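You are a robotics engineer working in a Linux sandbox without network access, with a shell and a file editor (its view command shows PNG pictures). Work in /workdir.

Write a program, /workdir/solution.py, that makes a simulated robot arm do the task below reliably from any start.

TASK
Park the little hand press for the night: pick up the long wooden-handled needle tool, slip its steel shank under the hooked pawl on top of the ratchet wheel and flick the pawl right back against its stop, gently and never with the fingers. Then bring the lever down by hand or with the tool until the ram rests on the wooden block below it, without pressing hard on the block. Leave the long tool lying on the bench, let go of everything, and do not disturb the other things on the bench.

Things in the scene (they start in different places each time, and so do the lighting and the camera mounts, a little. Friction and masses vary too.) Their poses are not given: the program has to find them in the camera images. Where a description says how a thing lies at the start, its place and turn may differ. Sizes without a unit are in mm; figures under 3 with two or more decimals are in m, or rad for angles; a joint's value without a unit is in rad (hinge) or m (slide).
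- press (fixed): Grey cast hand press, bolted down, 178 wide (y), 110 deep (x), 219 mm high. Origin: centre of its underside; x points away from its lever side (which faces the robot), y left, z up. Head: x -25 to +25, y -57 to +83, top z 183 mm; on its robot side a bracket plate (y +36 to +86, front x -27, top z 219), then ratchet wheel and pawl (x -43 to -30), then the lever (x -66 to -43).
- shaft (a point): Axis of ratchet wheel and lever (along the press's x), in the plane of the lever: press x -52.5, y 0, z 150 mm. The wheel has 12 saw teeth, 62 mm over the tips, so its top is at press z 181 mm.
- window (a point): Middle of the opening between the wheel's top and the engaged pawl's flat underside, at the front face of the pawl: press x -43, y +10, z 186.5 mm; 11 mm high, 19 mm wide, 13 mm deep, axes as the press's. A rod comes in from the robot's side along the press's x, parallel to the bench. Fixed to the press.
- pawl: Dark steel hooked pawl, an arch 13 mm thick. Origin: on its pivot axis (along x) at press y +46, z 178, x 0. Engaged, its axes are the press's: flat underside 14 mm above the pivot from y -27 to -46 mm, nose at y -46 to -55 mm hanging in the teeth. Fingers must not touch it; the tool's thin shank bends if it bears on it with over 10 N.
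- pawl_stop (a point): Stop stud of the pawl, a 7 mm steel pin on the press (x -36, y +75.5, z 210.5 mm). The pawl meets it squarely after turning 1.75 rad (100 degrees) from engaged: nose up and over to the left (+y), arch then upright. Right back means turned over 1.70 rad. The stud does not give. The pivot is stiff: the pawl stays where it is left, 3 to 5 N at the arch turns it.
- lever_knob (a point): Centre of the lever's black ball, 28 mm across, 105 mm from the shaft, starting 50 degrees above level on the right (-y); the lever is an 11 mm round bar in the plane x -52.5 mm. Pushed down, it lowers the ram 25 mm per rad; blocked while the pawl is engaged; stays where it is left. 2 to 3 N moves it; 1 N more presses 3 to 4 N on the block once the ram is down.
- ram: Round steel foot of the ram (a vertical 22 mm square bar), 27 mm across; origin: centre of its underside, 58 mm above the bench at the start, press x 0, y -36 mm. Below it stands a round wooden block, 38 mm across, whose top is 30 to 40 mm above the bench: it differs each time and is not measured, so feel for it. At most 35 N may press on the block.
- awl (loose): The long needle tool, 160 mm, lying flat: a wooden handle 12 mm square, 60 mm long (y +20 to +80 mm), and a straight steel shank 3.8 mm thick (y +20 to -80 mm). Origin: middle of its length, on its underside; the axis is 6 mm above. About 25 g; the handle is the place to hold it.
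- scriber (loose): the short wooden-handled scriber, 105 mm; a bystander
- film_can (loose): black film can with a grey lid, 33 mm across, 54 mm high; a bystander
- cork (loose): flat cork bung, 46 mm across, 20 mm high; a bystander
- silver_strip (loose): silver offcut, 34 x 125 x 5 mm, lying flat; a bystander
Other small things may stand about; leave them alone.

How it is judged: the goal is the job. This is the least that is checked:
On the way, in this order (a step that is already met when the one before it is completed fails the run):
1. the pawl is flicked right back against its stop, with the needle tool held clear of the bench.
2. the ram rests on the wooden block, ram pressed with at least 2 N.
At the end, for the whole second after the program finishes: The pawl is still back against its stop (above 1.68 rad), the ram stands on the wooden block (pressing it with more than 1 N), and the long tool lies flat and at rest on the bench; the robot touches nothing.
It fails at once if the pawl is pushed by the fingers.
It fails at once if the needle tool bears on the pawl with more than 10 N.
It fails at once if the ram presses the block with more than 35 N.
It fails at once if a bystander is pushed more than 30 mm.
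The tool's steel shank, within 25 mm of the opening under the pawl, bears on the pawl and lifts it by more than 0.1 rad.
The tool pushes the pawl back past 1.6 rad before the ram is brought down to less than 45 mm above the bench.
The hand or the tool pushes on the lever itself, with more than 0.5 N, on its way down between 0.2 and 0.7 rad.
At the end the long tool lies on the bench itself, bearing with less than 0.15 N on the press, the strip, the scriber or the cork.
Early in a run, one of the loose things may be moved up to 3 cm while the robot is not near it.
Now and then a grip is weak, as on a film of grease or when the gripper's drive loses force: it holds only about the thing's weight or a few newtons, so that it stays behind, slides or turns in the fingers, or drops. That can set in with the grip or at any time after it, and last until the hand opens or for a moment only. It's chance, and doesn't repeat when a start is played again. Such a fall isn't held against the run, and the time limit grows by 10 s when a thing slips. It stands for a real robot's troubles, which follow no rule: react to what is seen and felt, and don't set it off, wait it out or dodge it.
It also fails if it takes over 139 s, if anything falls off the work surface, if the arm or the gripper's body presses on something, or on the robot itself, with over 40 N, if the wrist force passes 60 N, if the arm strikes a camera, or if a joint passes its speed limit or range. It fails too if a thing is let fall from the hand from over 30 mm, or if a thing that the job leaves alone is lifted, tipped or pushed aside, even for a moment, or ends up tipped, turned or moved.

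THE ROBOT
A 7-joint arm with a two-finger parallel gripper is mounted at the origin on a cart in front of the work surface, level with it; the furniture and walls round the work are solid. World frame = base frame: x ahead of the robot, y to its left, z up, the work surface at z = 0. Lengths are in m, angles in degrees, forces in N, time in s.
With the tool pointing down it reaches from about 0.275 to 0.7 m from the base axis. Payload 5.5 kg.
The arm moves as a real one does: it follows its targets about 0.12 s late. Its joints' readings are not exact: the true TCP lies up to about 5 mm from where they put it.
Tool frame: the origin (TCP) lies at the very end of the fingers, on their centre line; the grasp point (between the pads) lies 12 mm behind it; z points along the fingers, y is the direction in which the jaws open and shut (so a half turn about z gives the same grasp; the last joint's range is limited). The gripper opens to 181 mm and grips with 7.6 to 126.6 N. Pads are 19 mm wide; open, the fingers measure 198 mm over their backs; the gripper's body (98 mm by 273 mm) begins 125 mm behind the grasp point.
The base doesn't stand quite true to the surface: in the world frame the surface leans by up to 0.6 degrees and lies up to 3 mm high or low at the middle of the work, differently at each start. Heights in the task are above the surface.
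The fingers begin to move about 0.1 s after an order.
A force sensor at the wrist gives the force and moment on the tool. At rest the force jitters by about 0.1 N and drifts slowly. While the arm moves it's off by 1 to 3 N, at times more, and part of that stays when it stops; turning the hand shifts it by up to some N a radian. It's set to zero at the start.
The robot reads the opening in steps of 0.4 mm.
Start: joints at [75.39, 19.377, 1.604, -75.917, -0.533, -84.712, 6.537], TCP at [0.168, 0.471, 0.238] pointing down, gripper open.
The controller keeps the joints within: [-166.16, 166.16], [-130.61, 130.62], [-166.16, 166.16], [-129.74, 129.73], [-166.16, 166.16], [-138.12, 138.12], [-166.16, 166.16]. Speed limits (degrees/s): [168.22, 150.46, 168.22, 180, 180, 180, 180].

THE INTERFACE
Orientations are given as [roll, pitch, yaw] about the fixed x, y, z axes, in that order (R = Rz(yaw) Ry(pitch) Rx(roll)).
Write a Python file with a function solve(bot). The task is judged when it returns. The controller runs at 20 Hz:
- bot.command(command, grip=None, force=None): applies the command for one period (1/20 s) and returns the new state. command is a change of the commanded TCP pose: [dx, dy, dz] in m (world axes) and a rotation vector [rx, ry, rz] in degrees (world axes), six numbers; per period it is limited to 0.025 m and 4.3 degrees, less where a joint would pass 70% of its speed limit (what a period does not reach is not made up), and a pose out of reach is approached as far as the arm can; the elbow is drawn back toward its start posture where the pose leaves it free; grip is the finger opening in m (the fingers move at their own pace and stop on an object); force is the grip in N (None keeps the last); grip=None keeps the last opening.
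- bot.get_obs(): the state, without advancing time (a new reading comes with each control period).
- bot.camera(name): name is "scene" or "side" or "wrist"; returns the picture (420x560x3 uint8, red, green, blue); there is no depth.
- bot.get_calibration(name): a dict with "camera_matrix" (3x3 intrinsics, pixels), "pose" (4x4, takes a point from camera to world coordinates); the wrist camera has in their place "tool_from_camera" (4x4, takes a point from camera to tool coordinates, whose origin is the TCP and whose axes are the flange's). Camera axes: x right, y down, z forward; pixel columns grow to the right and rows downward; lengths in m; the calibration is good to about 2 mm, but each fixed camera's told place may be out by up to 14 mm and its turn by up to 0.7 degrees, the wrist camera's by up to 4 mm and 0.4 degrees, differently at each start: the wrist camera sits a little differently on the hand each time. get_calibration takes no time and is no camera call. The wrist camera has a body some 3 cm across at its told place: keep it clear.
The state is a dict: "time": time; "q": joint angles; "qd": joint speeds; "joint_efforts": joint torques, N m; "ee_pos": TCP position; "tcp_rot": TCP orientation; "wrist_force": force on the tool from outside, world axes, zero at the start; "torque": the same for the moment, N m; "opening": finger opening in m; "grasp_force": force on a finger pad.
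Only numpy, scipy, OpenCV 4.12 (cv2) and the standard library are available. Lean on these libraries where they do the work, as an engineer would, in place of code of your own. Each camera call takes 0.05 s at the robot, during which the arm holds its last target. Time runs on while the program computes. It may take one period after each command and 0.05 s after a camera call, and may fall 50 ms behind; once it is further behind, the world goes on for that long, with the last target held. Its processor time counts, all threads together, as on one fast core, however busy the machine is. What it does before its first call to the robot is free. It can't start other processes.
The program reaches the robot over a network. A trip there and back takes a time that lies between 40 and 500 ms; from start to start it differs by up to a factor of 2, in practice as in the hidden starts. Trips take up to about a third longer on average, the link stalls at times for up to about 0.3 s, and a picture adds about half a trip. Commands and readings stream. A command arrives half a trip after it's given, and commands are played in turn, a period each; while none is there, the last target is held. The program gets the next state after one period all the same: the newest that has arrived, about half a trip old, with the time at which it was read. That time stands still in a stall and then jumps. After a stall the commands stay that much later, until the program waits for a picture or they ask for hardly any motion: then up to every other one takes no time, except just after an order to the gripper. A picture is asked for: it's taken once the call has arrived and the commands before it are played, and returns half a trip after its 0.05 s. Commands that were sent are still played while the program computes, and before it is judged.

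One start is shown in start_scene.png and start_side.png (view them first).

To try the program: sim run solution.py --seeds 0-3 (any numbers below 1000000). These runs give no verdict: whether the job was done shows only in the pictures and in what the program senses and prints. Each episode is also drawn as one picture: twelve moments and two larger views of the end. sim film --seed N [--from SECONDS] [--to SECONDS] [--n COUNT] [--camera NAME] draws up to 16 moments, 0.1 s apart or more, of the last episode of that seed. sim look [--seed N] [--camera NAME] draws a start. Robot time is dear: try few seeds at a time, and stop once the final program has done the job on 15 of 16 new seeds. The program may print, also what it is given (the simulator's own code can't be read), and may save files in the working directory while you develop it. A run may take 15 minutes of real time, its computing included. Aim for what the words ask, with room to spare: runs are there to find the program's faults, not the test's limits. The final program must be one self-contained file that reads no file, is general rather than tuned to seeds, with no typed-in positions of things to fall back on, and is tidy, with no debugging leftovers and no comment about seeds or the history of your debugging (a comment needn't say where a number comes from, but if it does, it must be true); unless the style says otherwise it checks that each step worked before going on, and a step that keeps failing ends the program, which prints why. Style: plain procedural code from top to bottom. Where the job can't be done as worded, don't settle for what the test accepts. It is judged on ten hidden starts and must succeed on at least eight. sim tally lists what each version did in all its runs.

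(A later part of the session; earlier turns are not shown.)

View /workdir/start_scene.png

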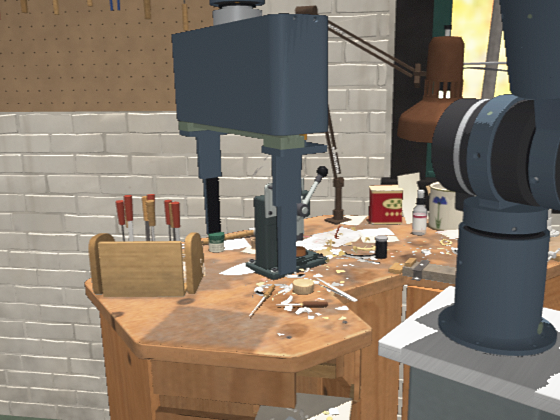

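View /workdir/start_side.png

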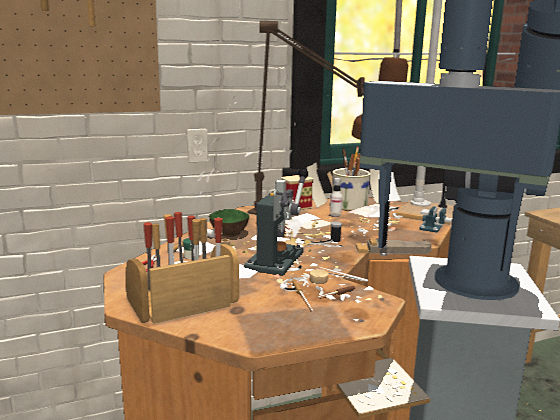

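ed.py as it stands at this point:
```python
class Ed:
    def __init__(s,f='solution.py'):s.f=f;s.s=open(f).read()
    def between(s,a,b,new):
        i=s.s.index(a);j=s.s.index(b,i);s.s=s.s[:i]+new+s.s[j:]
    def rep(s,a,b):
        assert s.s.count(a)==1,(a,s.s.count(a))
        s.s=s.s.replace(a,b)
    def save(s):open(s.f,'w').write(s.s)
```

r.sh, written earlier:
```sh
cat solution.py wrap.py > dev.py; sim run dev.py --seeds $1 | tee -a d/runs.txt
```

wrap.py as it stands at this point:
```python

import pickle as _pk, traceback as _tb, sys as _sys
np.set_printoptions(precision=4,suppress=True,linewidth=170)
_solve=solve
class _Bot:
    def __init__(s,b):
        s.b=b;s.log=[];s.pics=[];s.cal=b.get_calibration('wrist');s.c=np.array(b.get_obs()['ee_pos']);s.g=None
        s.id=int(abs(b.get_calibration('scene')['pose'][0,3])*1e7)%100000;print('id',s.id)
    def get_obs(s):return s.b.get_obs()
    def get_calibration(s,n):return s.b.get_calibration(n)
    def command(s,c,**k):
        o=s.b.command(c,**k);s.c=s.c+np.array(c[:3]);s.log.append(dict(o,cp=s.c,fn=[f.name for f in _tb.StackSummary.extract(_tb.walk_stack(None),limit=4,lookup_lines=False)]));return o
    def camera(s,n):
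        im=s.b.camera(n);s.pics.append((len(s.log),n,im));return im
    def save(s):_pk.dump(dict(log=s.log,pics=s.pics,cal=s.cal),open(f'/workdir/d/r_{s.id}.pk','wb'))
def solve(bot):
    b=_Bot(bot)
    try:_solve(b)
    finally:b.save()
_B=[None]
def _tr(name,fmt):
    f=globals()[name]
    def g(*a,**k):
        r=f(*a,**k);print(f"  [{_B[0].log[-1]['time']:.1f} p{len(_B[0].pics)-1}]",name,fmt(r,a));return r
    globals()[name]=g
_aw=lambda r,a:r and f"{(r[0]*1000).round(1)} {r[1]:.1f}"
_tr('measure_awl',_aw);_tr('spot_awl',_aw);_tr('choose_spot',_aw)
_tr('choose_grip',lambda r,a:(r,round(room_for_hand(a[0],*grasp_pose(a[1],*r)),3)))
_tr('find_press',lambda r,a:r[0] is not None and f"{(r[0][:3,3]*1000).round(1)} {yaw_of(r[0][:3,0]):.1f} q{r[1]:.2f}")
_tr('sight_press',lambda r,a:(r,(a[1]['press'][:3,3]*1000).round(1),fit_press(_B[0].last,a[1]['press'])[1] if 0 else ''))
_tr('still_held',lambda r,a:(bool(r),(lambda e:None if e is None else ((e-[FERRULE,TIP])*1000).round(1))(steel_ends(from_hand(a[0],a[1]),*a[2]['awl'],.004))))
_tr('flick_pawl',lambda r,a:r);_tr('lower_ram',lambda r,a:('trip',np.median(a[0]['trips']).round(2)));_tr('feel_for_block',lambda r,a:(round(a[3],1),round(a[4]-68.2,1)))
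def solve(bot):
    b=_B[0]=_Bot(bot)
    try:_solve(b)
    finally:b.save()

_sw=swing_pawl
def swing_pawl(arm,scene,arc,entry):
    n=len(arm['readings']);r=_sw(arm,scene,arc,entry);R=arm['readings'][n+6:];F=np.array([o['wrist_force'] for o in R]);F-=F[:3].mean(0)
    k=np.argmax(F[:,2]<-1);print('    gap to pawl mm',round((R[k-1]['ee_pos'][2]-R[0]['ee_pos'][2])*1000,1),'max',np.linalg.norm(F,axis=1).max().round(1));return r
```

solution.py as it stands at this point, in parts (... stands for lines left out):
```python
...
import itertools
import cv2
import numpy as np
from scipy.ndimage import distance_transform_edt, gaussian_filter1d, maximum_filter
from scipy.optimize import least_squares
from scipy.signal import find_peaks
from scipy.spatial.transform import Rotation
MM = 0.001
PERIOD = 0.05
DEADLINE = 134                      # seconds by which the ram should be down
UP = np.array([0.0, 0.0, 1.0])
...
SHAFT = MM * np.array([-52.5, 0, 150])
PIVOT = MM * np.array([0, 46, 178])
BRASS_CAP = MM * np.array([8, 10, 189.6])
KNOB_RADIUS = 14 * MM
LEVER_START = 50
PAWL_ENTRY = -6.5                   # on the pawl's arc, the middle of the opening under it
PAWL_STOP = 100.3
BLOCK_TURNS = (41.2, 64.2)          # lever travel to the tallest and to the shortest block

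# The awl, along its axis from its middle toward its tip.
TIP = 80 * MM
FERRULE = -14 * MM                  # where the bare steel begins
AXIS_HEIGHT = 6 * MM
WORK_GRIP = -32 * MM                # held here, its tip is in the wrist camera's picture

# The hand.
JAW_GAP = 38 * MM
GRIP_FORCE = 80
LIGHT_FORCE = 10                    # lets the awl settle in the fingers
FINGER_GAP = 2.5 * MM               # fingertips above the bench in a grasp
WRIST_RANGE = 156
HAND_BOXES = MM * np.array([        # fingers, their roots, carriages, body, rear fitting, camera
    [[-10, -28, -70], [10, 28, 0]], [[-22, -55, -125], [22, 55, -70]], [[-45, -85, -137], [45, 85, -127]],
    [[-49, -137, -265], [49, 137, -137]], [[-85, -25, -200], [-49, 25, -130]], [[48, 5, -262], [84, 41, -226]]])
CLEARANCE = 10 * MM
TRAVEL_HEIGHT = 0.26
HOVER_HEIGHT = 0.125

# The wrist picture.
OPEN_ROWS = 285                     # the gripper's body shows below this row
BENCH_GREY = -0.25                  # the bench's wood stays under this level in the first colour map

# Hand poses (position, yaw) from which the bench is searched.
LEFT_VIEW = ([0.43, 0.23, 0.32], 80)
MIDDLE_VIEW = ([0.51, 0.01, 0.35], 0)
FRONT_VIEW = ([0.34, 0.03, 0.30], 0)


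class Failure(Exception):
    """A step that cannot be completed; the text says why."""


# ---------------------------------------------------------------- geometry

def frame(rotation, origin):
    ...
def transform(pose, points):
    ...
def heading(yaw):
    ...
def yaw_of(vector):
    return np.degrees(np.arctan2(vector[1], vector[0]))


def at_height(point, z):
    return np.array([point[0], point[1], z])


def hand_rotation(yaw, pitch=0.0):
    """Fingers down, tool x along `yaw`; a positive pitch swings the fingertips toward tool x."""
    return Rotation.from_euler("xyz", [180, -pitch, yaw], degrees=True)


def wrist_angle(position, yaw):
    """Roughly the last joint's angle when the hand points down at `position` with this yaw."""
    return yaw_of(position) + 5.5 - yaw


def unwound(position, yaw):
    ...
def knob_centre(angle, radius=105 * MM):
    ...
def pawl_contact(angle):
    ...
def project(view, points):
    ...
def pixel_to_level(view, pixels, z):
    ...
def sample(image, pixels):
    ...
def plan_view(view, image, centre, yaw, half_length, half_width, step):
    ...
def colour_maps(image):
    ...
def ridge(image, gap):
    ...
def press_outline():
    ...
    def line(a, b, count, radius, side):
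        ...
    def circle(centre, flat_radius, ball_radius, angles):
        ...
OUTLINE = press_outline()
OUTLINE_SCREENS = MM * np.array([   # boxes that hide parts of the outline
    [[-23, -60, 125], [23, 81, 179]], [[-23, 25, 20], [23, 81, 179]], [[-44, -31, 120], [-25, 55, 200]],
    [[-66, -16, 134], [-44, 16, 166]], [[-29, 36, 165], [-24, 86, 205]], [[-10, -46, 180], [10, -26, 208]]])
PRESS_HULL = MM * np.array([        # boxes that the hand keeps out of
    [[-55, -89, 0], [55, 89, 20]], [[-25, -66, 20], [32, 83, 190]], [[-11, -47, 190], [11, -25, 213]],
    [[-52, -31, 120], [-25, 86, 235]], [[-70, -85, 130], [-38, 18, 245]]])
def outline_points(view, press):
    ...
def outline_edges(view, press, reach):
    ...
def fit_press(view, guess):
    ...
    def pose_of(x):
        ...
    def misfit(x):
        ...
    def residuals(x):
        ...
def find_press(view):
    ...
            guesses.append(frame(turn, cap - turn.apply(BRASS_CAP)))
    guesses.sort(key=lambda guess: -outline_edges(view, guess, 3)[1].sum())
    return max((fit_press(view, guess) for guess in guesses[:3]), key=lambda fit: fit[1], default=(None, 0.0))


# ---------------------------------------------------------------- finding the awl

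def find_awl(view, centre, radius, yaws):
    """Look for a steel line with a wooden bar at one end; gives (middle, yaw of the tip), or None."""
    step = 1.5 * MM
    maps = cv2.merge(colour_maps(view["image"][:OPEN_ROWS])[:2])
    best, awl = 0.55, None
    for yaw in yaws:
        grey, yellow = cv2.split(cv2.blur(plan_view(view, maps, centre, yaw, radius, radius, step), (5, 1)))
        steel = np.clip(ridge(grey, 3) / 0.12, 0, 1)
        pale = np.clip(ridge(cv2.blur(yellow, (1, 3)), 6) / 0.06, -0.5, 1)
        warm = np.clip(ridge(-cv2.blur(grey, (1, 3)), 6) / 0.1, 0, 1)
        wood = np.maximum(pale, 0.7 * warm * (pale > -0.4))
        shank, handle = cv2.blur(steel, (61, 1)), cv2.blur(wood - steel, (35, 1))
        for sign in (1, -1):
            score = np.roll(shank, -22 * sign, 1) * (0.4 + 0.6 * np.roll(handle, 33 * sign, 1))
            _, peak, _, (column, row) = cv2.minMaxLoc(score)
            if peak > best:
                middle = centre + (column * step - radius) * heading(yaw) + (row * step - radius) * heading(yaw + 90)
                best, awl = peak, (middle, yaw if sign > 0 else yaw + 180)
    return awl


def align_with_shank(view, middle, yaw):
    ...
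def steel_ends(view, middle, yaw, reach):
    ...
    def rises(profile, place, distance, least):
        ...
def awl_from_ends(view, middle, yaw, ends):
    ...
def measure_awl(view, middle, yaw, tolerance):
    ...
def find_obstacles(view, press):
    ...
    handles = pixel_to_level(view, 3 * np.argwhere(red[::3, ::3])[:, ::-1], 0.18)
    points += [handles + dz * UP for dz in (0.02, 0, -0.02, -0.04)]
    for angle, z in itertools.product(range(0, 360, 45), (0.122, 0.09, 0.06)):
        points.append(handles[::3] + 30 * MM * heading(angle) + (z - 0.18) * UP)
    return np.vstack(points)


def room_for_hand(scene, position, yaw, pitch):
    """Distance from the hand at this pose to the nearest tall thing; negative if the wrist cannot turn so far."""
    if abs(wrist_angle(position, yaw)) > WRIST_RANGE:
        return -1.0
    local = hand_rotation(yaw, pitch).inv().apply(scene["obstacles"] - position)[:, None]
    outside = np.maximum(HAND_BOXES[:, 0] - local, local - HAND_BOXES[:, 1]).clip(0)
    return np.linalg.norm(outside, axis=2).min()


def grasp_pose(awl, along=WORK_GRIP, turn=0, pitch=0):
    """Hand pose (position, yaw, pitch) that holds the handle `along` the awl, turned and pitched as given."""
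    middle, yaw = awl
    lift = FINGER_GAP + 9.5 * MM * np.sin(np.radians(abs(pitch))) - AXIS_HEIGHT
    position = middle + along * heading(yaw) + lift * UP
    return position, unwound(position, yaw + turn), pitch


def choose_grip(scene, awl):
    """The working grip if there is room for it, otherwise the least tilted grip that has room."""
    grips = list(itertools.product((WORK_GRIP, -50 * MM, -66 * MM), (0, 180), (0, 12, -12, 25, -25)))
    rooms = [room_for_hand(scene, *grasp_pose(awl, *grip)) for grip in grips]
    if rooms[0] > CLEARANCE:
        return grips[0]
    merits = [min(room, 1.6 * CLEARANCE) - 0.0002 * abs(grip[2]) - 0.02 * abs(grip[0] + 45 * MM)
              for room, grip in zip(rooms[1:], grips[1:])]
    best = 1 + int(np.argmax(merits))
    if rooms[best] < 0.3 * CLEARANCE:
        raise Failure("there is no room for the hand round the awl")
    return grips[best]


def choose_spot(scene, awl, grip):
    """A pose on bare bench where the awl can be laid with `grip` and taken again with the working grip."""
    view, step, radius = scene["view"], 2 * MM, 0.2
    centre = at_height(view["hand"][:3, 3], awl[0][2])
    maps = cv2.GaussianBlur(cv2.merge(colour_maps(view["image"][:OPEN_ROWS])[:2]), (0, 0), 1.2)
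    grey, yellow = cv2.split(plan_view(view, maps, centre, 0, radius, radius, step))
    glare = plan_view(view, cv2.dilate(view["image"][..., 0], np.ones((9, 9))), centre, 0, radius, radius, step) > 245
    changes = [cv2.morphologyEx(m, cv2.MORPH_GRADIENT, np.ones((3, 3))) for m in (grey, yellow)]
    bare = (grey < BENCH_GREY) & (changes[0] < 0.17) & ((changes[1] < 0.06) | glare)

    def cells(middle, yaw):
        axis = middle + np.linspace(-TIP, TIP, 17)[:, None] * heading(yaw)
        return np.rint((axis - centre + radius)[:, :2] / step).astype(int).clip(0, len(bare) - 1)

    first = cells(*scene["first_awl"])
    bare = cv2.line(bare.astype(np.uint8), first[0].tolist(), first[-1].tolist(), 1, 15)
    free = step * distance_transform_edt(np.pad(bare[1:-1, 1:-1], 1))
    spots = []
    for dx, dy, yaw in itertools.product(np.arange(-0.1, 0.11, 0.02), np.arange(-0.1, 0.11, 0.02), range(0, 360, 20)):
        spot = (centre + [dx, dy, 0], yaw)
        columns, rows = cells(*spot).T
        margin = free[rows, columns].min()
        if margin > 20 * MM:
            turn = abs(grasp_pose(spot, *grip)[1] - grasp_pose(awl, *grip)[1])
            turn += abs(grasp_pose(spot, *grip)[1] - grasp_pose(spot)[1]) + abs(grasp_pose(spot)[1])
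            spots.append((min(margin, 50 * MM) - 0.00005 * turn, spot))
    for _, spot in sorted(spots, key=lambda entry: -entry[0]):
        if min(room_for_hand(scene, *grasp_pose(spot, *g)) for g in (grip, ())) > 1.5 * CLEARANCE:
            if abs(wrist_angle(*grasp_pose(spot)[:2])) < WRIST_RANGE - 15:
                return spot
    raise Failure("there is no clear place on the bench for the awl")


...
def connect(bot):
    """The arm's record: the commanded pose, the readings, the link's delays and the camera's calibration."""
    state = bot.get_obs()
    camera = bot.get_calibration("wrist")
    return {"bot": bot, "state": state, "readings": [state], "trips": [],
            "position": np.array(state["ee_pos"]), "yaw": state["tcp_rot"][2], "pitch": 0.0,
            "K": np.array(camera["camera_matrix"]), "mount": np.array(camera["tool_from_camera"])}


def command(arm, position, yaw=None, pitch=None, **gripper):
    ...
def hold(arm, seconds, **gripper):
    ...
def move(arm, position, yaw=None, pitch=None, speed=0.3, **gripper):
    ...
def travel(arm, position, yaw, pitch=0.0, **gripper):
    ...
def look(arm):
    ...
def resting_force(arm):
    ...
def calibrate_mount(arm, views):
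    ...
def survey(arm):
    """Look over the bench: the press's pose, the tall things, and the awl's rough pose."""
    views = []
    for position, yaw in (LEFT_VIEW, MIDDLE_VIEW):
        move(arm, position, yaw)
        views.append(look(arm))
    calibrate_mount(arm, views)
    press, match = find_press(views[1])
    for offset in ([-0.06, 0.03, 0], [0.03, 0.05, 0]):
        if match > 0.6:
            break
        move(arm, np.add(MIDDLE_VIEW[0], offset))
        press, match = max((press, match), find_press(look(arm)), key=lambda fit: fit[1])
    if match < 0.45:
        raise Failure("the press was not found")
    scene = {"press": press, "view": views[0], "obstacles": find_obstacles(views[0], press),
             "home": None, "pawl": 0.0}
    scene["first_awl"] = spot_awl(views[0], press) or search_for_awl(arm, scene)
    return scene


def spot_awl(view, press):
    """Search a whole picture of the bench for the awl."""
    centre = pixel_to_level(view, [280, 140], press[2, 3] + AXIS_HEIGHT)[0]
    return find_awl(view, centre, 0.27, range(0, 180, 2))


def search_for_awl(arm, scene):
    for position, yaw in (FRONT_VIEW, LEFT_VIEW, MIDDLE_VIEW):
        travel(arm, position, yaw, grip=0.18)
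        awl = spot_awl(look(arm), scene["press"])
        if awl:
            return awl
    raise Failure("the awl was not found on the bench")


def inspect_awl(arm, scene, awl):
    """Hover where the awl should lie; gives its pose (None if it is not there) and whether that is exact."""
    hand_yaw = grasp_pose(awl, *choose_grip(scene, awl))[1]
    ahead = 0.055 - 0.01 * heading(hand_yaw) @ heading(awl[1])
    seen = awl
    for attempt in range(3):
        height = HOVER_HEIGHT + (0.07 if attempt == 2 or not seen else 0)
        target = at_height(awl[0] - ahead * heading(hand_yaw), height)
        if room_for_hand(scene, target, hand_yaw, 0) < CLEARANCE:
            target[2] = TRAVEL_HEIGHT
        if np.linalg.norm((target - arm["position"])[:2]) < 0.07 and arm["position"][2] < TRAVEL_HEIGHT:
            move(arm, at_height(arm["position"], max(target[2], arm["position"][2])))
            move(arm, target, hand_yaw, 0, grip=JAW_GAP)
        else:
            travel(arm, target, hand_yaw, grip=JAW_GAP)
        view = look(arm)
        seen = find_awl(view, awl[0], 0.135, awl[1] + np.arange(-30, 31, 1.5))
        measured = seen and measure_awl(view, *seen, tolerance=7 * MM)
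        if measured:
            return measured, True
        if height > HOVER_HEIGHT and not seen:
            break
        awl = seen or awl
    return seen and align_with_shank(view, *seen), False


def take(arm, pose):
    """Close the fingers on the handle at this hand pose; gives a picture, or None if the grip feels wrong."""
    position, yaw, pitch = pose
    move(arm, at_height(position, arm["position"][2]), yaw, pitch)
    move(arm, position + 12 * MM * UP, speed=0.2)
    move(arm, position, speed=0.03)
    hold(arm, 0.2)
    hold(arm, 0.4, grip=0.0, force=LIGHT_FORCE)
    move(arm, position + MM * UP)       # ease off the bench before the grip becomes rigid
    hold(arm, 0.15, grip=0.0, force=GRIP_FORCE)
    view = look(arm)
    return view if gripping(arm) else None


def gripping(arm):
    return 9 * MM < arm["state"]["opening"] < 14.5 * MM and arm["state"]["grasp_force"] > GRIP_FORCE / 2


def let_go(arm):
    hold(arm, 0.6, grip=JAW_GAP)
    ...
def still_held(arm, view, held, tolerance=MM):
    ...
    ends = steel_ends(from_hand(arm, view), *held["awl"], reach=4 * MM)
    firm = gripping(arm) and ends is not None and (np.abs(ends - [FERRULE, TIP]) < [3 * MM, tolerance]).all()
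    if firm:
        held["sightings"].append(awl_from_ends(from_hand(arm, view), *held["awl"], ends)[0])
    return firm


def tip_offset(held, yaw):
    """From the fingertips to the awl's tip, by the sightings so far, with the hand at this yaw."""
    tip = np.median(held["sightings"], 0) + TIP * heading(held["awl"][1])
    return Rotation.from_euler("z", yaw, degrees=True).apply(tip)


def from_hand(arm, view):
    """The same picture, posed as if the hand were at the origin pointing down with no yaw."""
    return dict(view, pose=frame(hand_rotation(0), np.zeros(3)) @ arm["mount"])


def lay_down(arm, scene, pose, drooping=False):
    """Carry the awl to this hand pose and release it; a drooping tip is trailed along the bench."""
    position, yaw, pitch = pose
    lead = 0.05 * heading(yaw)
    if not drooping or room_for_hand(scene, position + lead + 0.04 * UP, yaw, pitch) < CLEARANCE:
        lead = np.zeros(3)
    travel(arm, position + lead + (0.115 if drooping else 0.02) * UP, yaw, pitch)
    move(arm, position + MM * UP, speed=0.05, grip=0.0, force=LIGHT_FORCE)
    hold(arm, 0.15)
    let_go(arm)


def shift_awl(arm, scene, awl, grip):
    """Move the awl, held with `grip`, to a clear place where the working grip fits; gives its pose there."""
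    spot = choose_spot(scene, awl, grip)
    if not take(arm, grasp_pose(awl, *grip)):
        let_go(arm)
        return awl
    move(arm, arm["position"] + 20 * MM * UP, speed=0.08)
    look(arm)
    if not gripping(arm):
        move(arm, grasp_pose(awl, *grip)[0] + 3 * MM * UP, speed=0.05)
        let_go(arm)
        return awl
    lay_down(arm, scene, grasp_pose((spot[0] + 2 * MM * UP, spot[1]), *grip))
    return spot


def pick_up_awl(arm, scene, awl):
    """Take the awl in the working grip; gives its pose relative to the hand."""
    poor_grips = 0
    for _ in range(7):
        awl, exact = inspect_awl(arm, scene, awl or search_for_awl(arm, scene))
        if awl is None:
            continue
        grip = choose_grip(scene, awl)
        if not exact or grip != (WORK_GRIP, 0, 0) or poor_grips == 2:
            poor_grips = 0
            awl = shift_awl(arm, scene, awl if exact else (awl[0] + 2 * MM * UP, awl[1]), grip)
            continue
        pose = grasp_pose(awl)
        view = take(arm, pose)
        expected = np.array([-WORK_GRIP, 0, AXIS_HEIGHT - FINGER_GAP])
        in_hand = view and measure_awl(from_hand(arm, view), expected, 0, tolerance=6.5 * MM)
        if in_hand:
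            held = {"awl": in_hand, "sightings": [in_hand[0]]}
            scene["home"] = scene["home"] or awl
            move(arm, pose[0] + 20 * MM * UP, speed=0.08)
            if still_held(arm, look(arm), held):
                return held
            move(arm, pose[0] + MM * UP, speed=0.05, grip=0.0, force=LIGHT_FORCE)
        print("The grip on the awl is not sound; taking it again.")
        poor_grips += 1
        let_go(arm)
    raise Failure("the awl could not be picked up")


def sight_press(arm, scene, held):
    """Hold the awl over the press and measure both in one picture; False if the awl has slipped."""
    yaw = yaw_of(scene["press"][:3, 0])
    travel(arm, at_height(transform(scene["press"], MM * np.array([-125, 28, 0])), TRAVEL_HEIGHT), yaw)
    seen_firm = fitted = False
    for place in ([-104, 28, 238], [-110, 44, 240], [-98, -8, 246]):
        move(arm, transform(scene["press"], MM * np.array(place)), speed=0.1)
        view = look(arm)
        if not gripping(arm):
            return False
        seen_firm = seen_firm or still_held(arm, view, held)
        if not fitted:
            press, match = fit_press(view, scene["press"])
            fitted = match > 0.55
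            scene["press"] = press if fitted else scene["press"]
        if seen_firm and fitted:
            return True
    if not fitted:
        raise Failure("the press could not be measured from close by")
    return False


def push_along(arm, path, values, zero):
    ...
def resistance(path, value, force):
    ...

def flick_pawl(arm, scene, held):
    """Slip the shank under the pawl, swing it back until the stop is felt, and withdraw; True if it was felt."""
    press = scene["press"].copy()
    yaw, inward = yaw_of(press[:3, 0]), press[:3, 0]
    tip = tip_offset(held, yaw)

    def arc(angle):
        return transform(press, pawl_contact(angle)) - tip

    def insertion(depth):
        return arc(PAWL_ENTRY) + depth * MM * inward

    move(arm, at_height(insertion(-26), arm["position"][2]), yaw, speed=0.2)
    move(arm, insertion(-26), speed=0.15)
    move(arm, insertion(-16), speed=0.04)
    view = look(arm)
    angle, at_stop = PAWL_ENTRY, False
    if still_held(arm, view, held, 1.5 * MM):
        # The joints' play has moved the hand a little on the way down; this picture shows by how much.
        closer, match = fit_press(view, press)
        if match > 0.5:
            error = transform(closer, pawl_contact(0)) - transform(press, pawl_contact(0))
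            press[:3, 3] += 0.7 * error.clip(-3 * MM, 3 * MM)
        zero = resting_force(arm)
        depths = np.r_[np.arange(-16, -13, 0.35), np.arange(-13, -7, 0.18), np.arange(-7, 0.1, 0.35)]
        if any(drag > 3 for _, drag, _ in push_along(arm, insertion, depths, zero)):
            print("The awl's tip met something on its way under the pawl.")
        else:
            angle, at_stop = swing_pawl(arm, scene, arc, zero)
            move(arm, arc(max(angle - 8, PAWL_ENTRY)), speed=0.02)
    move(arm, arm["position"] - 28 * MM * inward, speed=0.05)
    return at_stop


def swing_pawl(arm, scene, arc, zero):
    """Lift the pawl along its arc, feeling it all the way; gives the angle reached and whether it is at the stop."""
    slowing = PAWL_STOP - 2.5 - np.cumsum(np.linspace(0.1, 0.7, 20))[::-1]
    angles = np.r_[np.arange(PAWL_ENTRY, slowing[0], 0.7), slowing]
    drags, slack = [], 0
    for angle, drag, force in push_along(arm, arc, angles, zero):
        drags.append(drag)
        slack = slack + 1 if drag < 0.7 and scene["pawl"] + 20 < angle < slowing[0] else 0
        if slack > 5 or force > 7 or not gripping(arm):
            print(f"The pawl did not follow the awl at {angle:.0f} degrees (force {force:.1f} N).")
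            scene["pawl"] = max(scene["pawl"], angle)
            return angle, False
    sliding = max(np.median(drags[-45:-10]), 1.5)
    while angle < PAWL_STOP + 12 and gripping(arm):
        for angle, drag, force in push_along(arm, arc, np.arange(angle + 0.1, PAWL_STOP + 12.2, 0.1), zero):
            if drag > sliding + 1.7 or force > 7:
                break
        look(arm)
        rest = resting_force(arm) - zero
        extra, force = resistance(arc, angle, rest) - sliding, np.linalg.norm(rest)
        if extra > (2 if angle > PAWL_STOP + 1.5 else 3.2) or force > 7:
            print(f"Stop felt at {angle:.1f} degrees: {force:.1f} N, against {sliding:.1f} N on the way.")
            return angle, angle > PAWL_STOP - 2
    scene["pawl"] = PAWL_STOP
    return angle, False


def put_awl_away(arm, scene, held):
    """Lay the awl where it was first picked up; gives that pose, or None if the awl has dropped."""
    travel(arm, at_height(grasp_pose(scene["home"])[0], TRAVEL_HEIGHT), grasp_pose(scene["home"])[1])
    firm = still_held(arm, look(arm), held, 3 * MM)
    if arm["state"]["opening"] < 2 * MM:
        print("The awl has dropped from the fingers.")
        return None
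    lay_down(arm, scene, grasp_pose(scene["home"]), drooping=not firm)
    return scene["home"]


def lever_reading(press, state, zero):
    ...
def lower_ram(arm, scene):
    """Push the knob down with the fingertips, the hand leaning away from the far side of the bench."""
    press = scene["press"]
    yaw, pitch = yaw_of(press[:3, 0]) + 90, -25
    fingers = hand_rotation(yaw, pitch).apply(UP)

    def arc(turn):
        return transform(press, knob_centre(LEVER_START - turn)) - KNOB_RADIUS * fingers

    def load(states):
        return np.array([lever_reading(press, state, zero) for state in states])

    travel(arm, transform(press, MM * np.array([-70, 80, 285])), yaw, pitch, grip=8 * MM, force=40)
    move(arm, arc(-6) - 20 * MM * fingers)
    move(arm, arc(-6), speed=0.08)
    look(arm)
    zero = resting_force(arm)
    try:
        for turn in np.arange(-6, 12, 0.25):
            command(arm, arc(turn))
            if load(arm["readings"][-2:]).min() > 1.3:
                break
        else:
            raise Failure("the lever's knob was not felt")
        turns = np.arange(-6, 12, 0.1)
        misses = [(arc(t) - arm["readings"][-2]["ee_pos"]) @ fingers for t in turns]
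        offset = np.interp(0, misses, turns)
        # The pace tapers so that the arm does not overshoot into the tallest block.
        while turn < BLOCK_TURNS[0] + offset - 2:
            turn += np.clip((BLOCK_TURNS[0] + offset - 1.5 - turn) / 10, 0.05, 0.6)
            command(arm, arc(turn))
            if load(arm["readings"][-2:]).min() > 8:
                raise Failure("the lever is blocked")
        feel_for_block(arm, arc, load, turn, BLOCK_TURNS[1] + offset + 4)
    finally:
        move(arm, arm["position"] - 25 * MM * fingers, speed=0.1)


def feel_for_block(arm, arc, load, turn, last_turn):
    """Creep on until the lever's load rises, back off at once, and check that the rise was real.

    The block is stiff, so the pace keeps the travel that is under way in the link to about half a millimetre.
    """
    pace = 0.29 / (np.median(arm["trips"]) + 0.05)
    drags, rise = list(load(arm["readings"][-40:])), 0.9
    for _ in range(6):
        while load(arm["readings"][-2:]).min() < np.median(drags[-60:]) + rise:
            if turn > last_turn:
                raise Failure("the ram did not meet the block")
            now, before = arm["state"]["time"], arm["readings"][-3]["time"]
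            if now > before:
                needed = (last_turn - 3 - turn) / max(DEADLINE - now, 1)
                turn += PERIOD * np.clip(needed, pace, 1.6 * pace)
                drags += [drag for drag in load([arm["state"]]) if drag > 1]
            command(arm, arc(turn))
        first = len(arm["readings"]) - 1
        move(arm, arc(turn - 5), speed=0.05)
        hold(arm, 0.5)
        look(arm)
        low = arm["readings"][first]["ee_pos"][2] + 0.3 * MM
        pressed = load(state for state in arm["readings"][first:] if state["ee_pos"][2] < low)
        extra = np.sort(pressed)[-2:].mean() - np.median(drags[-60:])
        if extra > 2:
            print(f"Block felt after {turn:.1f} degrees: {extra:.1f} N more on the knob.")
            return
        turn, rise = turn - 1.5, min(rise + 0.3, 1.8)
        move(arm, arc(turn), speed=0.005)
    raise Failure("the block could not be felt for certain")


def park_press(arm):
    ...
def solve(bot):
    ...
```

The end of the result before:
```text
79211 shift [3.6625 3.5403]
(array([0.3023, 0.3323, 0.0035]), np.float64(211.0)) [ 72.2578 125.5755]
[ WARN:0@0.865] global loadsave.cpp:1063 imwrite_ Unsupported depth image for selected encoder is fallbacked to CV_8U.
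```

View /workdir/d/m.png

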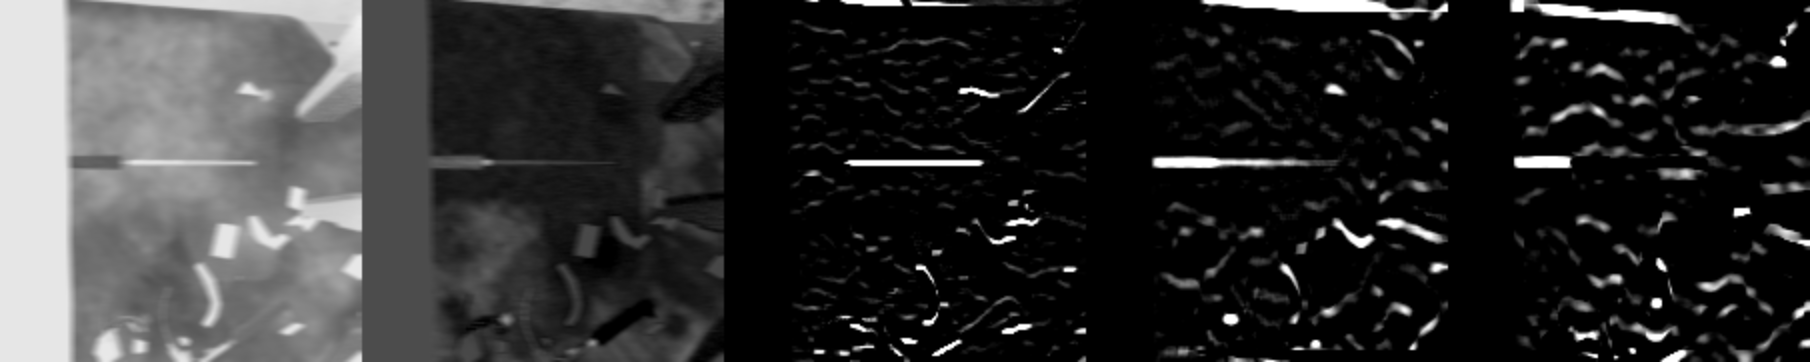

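```bash
cd /workdir; cat > t3.py <<'E'
from solution import *
import pickle
np.set_printoptions(precision=3,suppress=True,linewidth=170)
D=pickle.load(open('d/s_456000.pk','rb'));c=D['cal']
H=frame(hand_rotation(10),[.33,.27,.3006])
X=np.array([[.4975,-.1625,.231],transform(H,[0,.094,0]),transform(H,[0,-.094,0]),[.548,.099,.009],[.465,.236,.009],[.557,-.082,.191]])
z=lambda p,o=0:(np.array(p)-[o,0])/3+[200,0]
U={'scene':[z((308,487)),z((190,470)),z((12,525)),np.array((668,466))/4+[50,160],np.array((603,580))/4+[50,160],None],'side':[z((1130,503),900),z((1283,512),900),z((1322,592),900),np.array((1535-880,450))/4+[80,170],np.array((1637-880,560))/4+[80,170],z((1054,573),900)]}
W={}
for n in U:
    V=lambda x:dict(K=c[n]['camera_matrix'],pose=c[n]['pose']@frame(Rotation.from_rotvec(x[:3]),x[3:]))
    r=least_squares(lambda x:np.r_[np.concatenate([project(V(x),p)-u for p,u in zip(X,U[n]) if u is not None]),x[:3]/.007,x[3:]/.008],np.zeros(6),loss='soft_l1');W[n]=V(r.x);print(r.x,r.fun.round(1))
P={}
for n,a,b in [('top',(258,28),(1048,80)),('neck',(590,213),(1338,252)),('hinge',(362,535),(1040,540)),('headtop',(673,100),(1433,160)),('rim',(662,390),(1420,400))]:
  r=least_squares(lambda p:np.r_[project(W['scene'],p)-z(a),project(W['side'],p)-z(b,900)],[.5,0,.1]);print(n,r.x,r.fun);P[n]=r.x
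ring=lambda c,r:np.array([c+r*heading(a) for a in range(0,360,15)])
ob=np.vstack([np.linspace(P['top'],P['neck'],40),np.linspace(P['top'],P['hinge'],60),ring(P['rim'],.085),ring(P['rim']+.05*UP,.08),*[ring(at_height(P['rim'],h),.04) for h in (.4,.45,.5)]])
import solution as S
S.HAND_BOXES=np.r_[S.HAND_BOXES,[[[-.05,-.05,-.5],[.05,.05,-.265]]]]
sc=dict(obstacles=ob)
for px,py,yaw in [(x,y,w) for x in (.48,.55,.63) for y in (-.11,-.07) for w in (-28,0,15,28)]:
    pr=frame(Rotation.from_euler('z',yaw,degrees=True),[px,py,0]);f=lambda p:round(1000*room_for_hand(sc,transform(pr,np.array(p)/1000),yaw,0))
    fing=hand_rotation(yaw+90,-25).apply(UP)
    lv=min(room_for_hand(sc,transform(pr,knob_centre(50-t))-d*fing,yaw+90,-25) for t in (-6,20,40,65) for d in (.014,.04))
    print(px,py,yaw,'pre',f([-125,28,260]),f([-125,55,250]),'sight',f([-104,28,238]),f([-104,45,238]),'back',f([-171,8,238]),f([-171,55,238]),'low',f([-171,8,183]),'exit',f([-173,55,260]),'lever',round(lv*1000))
E
python3 t3.py
```

```text
[ 0.011 -0.002 -0.01  -0.012  0.006  0.021] [-1.1 -0.2  0.1  0.5 -0.6  0.5  0.8 -1.3  0.4 -0.1  1.5 -0.3 -1.5 -1.5  0.8  2.6]
[ 0.006 -0.003  0.003  0.003 -0.006 -0.004] [ 0.4  0.3 -0.3  1.4  0.9 -0.7 -0.4 -0.4  0.   0.5 -0.6 -1.6  0.9 -0.4  0.5  0.4 -0.8 -0.5]
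top [ 0.571 -0.21   0.596] [ 0.125 -0.887 -0.175  0.964]
neck [ 0.316 -0.298  0.444] [ 0.023 -0.16  -0.028  0.192]
hinge [ 0.645 -0.481  0.12 ] [-0.154  0.962  0.056 -1.057]
headtop [ 0.234 -0.255  0.524] [ 0.133 -0.942 -0.207  1.168]
rim [ 0.237 -0.265  0.312] [-0.018  0.117  0.015 -0.145]
0.48 -0.11 -28 pre 71 92 sight 63 80 back 44 90 low 38 exit 95 lever 66
0.48 -0.11 0 pre 36 33 sight 25 34 back 0 14 low 0 exit 35 lever 16
0.48 -0.11 15 pre 21 33 sight 23 40 back 3 4 low 0 exit 14 lever 3
0.48 -0.11 28 pre 0 17 sight 0 10 back 0 3 low 0 exit 10 lever 13
0.48 -0.07 -28 pre 103 127 sight 98 115 back 78 125 low 72 exit 129 lever 91
0.48 -0.07 0 pre 47 58 sight 46 59 back 13 38 low 0 exit 50 lever 41
0.48 -0.07 15 pre 49 48 sight 56 58 back 9 14 low 0 exit 36 lever 25
0.48 -0.07 28 pre 28 54 sight 31 48 back 1 15 low 0 exit 28 lever 32
0.55 -0.11 -28 pre 83 104 sight 74 87 back 76 122 low 70 exit 127 lever 104
0.55 -0.11 0 pre 28 57 sight 39 54 back 21 42 low 14 exit 52 lever 59
0.55 -0.11 15 pre 2 30 sight 9 23 back 0 32 low 16 exit 29 lever 68
0.55 -0.11 28 pre 0 0 sight 19 19 back 0 0 low 8 exit 0 lever 58
0.55 -0.07 -28 pre 121 142 sight 112 125 back 111 157 low 105 exit 161 lever 138
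0.55 -0.07 0 pre 65 94 sight 74 88 back 37 68 low 31 exit 75 lever 82
0.55 -0.07 15 pre 41 69 sight 44 61 back 24 57 low 40 exit 64 lever 82
0.55 -0.07 28 pre 5 32 sight 29 36 back 0 24 low 27 exit 24 lever 93
0.63 -0.11 -28 pre 70 96 sight 79 90 back 86 122 low 115 exit 116 lever 117
0.63 -0.11 0 pre 28 56 sight 39 54 back 22 62 low 56 exit 51 lever 99
0.63 -0.11 15 pre 13 27 sight 24 38 back 13 17 low 42 exit 9 lever 84
0.63 -0.11 28 pre 0 22 sight 5 20 back 1 21 low 1 exit 1 lever 54
0.63 -0.07 -28 pre 106 131 sight 108 121 back 123 159 low 146 exit 154 lever 152
0.63 -0.07 0 pre 63 91 sight 73 88 back 56 97 low 85 exit 87 lever 133
0.63 -0.07 15 pre 28 55 sight 54 62 back 19 51 low 66 exit 47 lever 118
0.63 -0.07 28 pre 25 43 sight 36 50 back 18 30 low 38 exit 10 lever 88
```

```bash
cd /workdir; python3 - <<'E'
from ed import Ed
e=Ed()
e.between('def hand_rotation','def wrist_angle','''def hand_rotation(yaw, pitch=0.0, lean=0.0):
    """Fingers down, tool x along `yaw`; pitch swings the fingertips forward, lean tips the hand to its left."""
    return Rotation.from_euler("xyz", [180 - lean, -pitch, yaw], degrees=True)


''')
e.rep('''"position": np.array(state["ee_pos"]), "yaw": state["tcp_rot"][2], "pitch": 0.0,''','''"position": np.array(state["ee_pos"]), "angles": np.array([state["tcp_rot"][2], 0.0, 0.0]),''')
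e.between('def command','def hold','''def command(arm, position, angles=None, **gripper):
    """Send one period's step to the given position and hand angles (yaw, pitch, lean)."""
    angles = arm["angles"] if angles is None else angles
    turn = hand_rotation(*angles) * hand_rotation(*arm["angles"]).inv()
    arm["state"] = arm["bot"].command([*(position - arm["position"]), *turn.as_rotvec(degrees=True)], **gripper)
    arm["readings"].append(arm["state"])
    arm.update(position=np.array(position), angles=np.array(angles))


''')
e.between('def move','def look','''def move(arm, position, angles=None, speed=0.3, **gripper):
    """Straight move that eases in and out; `speed` is its top speed."""
    start = np.r_[arm["position"], arm["angles"]]
    change = np.r_[position, arm["angles"] if angles is None else angles] - start
    distance, angle = np.linalg.norm(change[:3]), np.linalg.norm(change[3:])
    ramp = 0.5 if distance > 0.03 or angle > 10 else 0.2
    count = int(max(distance / speed, angle / 78, ramp / 2) / PERIOD) + 1
    pace = np.convolve(np.ones(count), np.hanning(round(ramp / PERIOD) + 2)[1:-1])
    for share in np.cumsum(pace) / pace.sum():
        pose = start + share * change
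        command(arm, pose[:3], pose[3:], **gripper)


def travel(arm, position, angles, **gripper):
    """Rise above everything on the bench, cross over to `position` and come down to it."""
    if arm["position"][2] < TRAVEL_HEIGHT - MM:
        move(arm, at_height(arm["position"], TRAVEL_HEIGHT))
    move(arm, at_height(position, max(position[2], TRAVEL_HEIGHT)), angles, **gripper)
    if position[2] < TRAVEL_HEIGHT - MM:
        move(arm, position)


''')
e.between('# Hand poses (position, yaw)','class Failure','''# Hand poses (position, angles) from which the bench is searched.
LEFT_VIEW = ([0.43, 0.23, 0.32], (80, 0, 0))
MIDDLE_VIEW = ([0.51, 0.01, 0.35], (0, 0, 0))
FRONT_VIEW = ([0.37, 0.05, 0.30], (0, 0, 0))


''')
e.rep('CLEARANCE = 10','PAWL_LEAN = 18                      # at the press the hand leans left, away from the bench lamp\nLEVER_LEAN = 25\nCLEARANCE = 10')
e.between('def room_for_hand','def choose_grip','''def room_for_hand(scene, position, angles):
    """Distance from the hand at this pose to the nearest tall thing; negative if the wrist cannot turn so far."""
    if abs(wrist_angle(position, angles[0])) > WRIST_RANGE:
        return -1.0
    local = hand_rotation(*angles).inv().apply(scene["obstacles"] - position)[:, None]
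    outside = np.maximum(HAND_BOXES[:, 0] - local, local - HAND_BOXES[:, 1]).clip(0)
    return np.linalg.norm(outside, axis=2).min()


def grasp_pose(awl, grip=WORK_GRIP):
    """The hand's position and angles for holding the awl with this grip."""
    (middle, yaw), (along, turn, pitch) = awl, grip
    lift = FINGER_GAP + 9.5 * MM * np.sin(np.radians(abs(pitch))) - AXIS_HEIGHT
    position = middle + along * heading(yaw) + lift * UP
    return position, (unwound(position, yaw + turn), pitch, 0)


''')
e.rep("WORK_GRIP = -32 * MM                # held here, its tip is in the wrist camera's picture","# A grip is (place along the awl, turn of the hand, pitch of the hand). This one keeps the tip in the camera's view.\nWORK_GRIP = (-32 * MM, 0, 0)")
e.rep('itertools.product((WORK_GRIP, -50','itertools.product((WORK_GRIP[0], -50')
e.s=e.s.replace('awl, *grip)','awl, grip)').replace('grasp_pose(awl, *choose_grip(scene, awl))[1]','grasp_pose(awl, choose_grip(scene, awl))[1][0]')
e.between('            turn = abs(grasp_pose(spot, *grip)','    raise Failure("there is no clear place','''            yaws = [grasp_pose(awl, grip)[1][0], grasp_pose(spot, grip)[1][0], grasp_pose(spot)[1][0], 0]
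            spots.append((min(margin, 50 * MM) - 0.00005 * np.abs(np.diff(yaws)).sum(), spot))
    for _, spot in sorted(spots, key=lambda entry: -entry[0]):
        position, angles = grasp_pose(spot)
        room = min(room_for_hand(scene, position, angles), room_for_hand(scene, *grasp_pose(spot, grip)))
        if room > 2.5 * CLEARANCE and abs(wrist_angle(position, angles[0])) < WRIST_RANGE - 15:
            return spot
''')
e.rep('''    for position, yaw in (LEFT_VIEW, MIDDLE_VIEW):
        move(arm, position, yaw)''','''    for pose in (LEFT_VIEW, MIDDLE_VIEW):
        move(arm, *pose)''')
e.rep('''    for position, yaw in (FRONT_VIEW, LEFT_VIEW, MIDDLE_VIEW):
        travel(arm, position, yaw, grip=0.18)''','''    for pose in (FRONT_VIEW, LEFT_VIEW, MIDDLE_VIEW):
        travel(arm, *pose, grip=0.18)''')
e.rep('centre, 0.27, range','centre, 0.25, range')
e.rep('awl[0], 0.135, awl[1]','awl[0], 0.06, awl[1]')
e.rep('def find_awl(view, centre, radius, yaws):','def find_awl(view, centre, reach, yaws):')
e.rep('''    step = 1.5 * MM
''','''    step, border = 1.5 * MM, 55
    radius = reach + border * step
''')
e.rep('''cv2.minMaxLoc(score)
            if peak > best:
                middle = centre + (column * step - radius) * heading(yaw) + (row * step - radius) * heading(yaw + 90)''','''cv2.minMaxLoc(score[border:-border, border:-border])
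            if peak > best:
                middle = centre + (column * step - reach) * heading(yaw) + (row * step - reach) * heading(yaw + 90)''')
e.rep('ahead = 0.055 - 0.01 *','ahead = 0.05 - 0.005 *')
e.rep('room_for_hand(scene, target, hand_yaw, 0)','room_for_hand(scene, target, (hand_yaw, 0, 0))')
e.rep('move(arm, target, hand_yaw, 0, grip','move(arm, target, (hand_yaw, 0, 0), grip')
e.rep('travel(arm, target, hand_yaw, grip','travel(arm, target, (hand_yaw, 0, 0), grip')
e.between('def take','def gripping','''def take(arm, position, angles):
    """Close the fingers on the handle at this hand pose; gives a picture, or None if the grip feels wrong."""
    move(arm, at_height(position, arm["position"][2]), angles)
    move(arm, position + 12 * MM * UP, speed=0.2)
    for _ in range(3):
        move(arm, position, speed=0.03)
        hold(arm, 0.2)
        hold(arm, 0.4, grip=0.0, force=LIGHT_FORCE)
        move(arm, position + MM * UP)       # ease off the bench before the grip becomes rigid
        hold(arm, 0.15, grip=0.0, force=GRIP_FORCE)
        view = look(arm)
        if gripping(arm):
            return view
        if arm["state"]["opening"] < 9 * MM:
            break
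        print("The grip is weak; closing the fingers again.")
        hold(arm, 0.35, grip=JAW_GAP)
    return None


''')
e.between('def tip_offset','def from_hand','''def tip_offset(held, angles):
    """From the fingertips to the awl's tip, by the sightings so far, with the hand at these angles."""
    tip = np.median(held["sightings"], 0) + TIP * heading(held["awl"][1])
    return (hand_rotation(*angles) * hand_rotation(0).inv()).apply(tip)


''')
e.between('def lay_down','    move(arm, position + MM * UP, speed=0.05','''def lay_down(arm, scene, position, angles, drooping=False):
    """Carry the awl to this hand pose and release it; a drooping tip is trailed along the bench."""
    lead = 0.05 * heading(angles[0])
    if not drooping or room_for_hand(scene, position + lead + 0.04 * UP, angles) < CLEARANCE:
        lead = np.zeros(3)
    travel(arm, position + lead + (0.115 if drooping else 0.02) * UP, angles)
''')
e.rep('take(arm, grasp_pose(awl, grip))','take(arm, *grasp_pose(awl, grip))')
e.rep('grasp_pose((spot[0] + 2 * MM * UP, spot[1]), *grip))','*grasp_pose((spot[0] + 2 * MM * UP, spot[1]), grip))')
e.rep('grip != (WORK_GRIP, 0, 0)','grip != WORK_GRIP')
e.rep('''        pose = grasp_pose(awl)
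        view = take(arm, pose)
        expected = np.array([-WORK_GRIP, 0''','''        position, angles = grasp_pose(awl)
        view = take(arm, position, angles)
        expected = np.array([-WORK_GRIP[0], 0''')
e.s=e.s.replace('pose[0] + ','position + ')
e.between('''    yaw = yaw_of(scene["press"][:3, 0])
    travel''','        view = look(arm)\n        if not gripping','''    start = at_height(transform(scene["press"], MM * np.array([-125, 45, 0])), TRAVEL_HEIGHT)
    travel(arm, start, (yaw_of(scene["press"][:3, 0]), 0, PAWL_LEAN))
    height = 250 if scene["pawl"] > 0 else 238      # a pawl that is part way over stands taller
    seen_firm = fitted = False
    for place in ([-104, 40, height], [-110, 55, height + 2], [-98, 20, height + 8]):
        move(arm, transform(scene["press"], MM * np.array(place)), speed=0.1)
''')
e.between('''    yaw, inward = yaw_of''','''    def arc(angle):''','''    angles, inward = (yaw_of(press[:3, 0]), 0, PAWL_LEAN), press[:3, 0]
    tip = tip_offset(held, angles)

''')
e.rep('''    move(arm, at_height(insertion(-26), arm["position"][2]), yaw, speed=0.2)
''','''    move(arm, at_height(insertion(-28), arm["position"][2]) + 0.02 * press[:3, 1], angles, speed=0.2)
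''')
e.rep('move(arm, insertion(-26), speed=0.15)','move(arm, insertion(-28), speed=0.15)')
e.rep('''    sliding = max(np.median(drags[-45:-10]), 1.5)
''','''    sliding = np.median(drags[-45:-10])
    if sliding < 1.2:       # an earlier try left the pawl nearly back: allow for the stiffest pivot
        sliding = 3.5
''')
e.rep('PAWL_STOP + 12.2, 0.1), zero):\n            if drag > sliding + 1.7','PAWL_STOP + 12.2, 0.09), zero):\n            if drag > sliding + 1.4')
e.between('    travel(arm, at_height(grasp_pose(scene["home"])','    firm = still','''    position, angles = grasp_pose(scene["home"])
    travel(arm, at_height(position, TRAVEL_HEIGHT), angles)
''')
e.rep('lay_down(arm, scene, grasp_pose(scene["home"]), drooping','lay_down(arm, scene, position, angles, drooping')
e.rep('''    yaw, pitch = yaw_of(press[:3, 0]) + 90, -25
    fingers = hand_rotation(yaw, pitch).apply(UP)''','''    angles = (yaw_of(press[:3, 0]) + 90, -LEVER_LEAN, 0)
    fingers = hand_rotation(*angles).apply(UP)''')
e.rep('285])), yaw, pitch, grip','285])), angles, grip')
e.rep('the hand leaning away from the far side of the bench','until the ram is felt on the block')
e.rep('pace = 0.29 / (np.median(arm["trips"]) + 0.05)','pace = 0.3 / (np.median(arm["trips"]) + 0.17)')
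e.rep('1.6 * pace','1.45 * pace')
e.save()
e=Ed('wrap.py');e.rep('grasp_pose(a[1],*r)','grasp_pose(a[1],r)');e.save()
E
sh r.sh 18,0
```

```text
seed 18: ran (97.75 s, 1.02 s of it while the program computed)
  peaks (forces smoothed over 0.04 s; joint_speed as a share of its limit): {'wrist_N': 11.97, 'joint_speed': 0.49}
  printed:
    id 23381
      [5.2 p1] find_press [540.3  19.9   2.4] -22.0 q0.73
      [5.2 p1] spot_awl [492.2 215.6   8.4] 128.0
      [5.2 p1] choose_grip ((-0.032, 180, 25), np.float64(0.015))
      [9.4 p2] measure_awl [488.1 257.7   9.1] 128.8
      [9.4 p2] choose_grip ((-0.032, 0, -12), np.float64(0.022))
      [9.4 p2] choose_spot [430.3 270.7   9.1] 20.0
      [23.4 p4] choose_grip ((-0.032, 0, 0), np.float64(0.041))
      [25.8 p5] measure_awl [422.6 267.1   8.7] 21.7
      [25.8 p5] choose_grip ((-0.032, 0, 0), np.float64(0.043))
      [29.8 p6] measure_awl [33.  -0.3  3.5] -0.1
      [31.1 p7] still_held (True, array([ 0. , -0.1]))
      [35.0 p8] still_held (True, array([ 0.1, -0.2]))
      [35.0 p8] sight_press (True, array([540.1,  23.2,   1.1]), '')
      [38.1 p9] still_held (True, array([ 0. , -0.3]))
    Stop felt at 105.5 degrees: 5.7 N, against 2.9 N on the way.
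        gap to pawl mm 5.2 max 5.8
      [55.9 p10] flick_pawl True
      [58.7 p11] still_held (True, array([ 0.1, -0.4]))
      [62.0 p11] choose_grip ((-0.032, 0, 0), np.float64(0.043))
      [64.1 p12] measure_awl [423.5 265.3   9.1] 20.6
    Block felt after 50.4 degrees: 3.3 N more on the knob.
      [95.4 p14] feel_for_block (np.float64(39.3), np.float64(0.1))
      [95.8 p14] lower_ram ('trip', np.float64(0.34))
    The press is parked.
seed 0: ran (96.77 s, 1.01 s of it while the program computed)
  peaks (forces smoothed over 0.04 s; joint_speed as a share of its limit): {'wrist_N': 19.84, 'joint_speed': 0.56}
  printed:
    id 58102
      [4.9 p1] find_press [547.7 -91.4   2.2] 1.9 q0.70
      [4.9 p1] spot_awl [507.1 174.8   8.2] 300.0
      [4.9 p1] choose_grip ((-0.05, 0, 12), np.float64(0.018))
      [9.1 p2] measure_awl [507.8 168.1  11.2] 301.1
      [9.1 p2] choose_grip ((-0.05, 0, 12), np.float64(0.021))
      [9.1 p2] choose_spot [450.4 231.3  11.2] 320.0
      [19.9 p4] choose_grip ((-0.032, 0, 0), np.float64(0.068))
      [22.5 p5] measure_awl [449.6 232.4  10. ] 320.0
      [22.5 p5] choose_grip ((-0.032, 0, 0), np.float64(0.069))
      [26.6 p6] measure_awl [32.4 -0.1  2.7] 0.3
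      [27.9 p7] still_held (True, array([-0.1, -0.1]))
      [32.3 p8] still_held (True, array([-0.1, -0.2]))
      [32.3 p8] sight_press (True, array([546.3, -91.4,   1. ]), '')
      [35.4 p9] still_held (True, array([-0.1, -0.3]))
    Stop felt at 104.6 degrees: 5.2 N, against 2.8 N on the way.
        gap to pawl mm 5.6 max 5.7
      [52.8 p10] flick_pawl True
      [55.9 p11] still_held (True, array([-0.1, -0.2]))
      [59.1 p11] choose_grip ((-0.032, 0, 0), np.float64(0.069))
      [61.3 p12] measure_awl [449.9 233.2  10. ] 319.9
    Block felt after 51.2 degrees: 4.3 N more on the knob.
      [94.5 p14] feel_for_block (np.float64(39.8), np.float64(0.6))
      [94.8 p14] lower_ram ('trip', np.float64(0.34))
    The press is parked.
seed 0 drawn, picture: /workdir/pics/film_27_0.png
seed 18 drawn, picture: /workdir/pics/film_27_18.png
2 run
```

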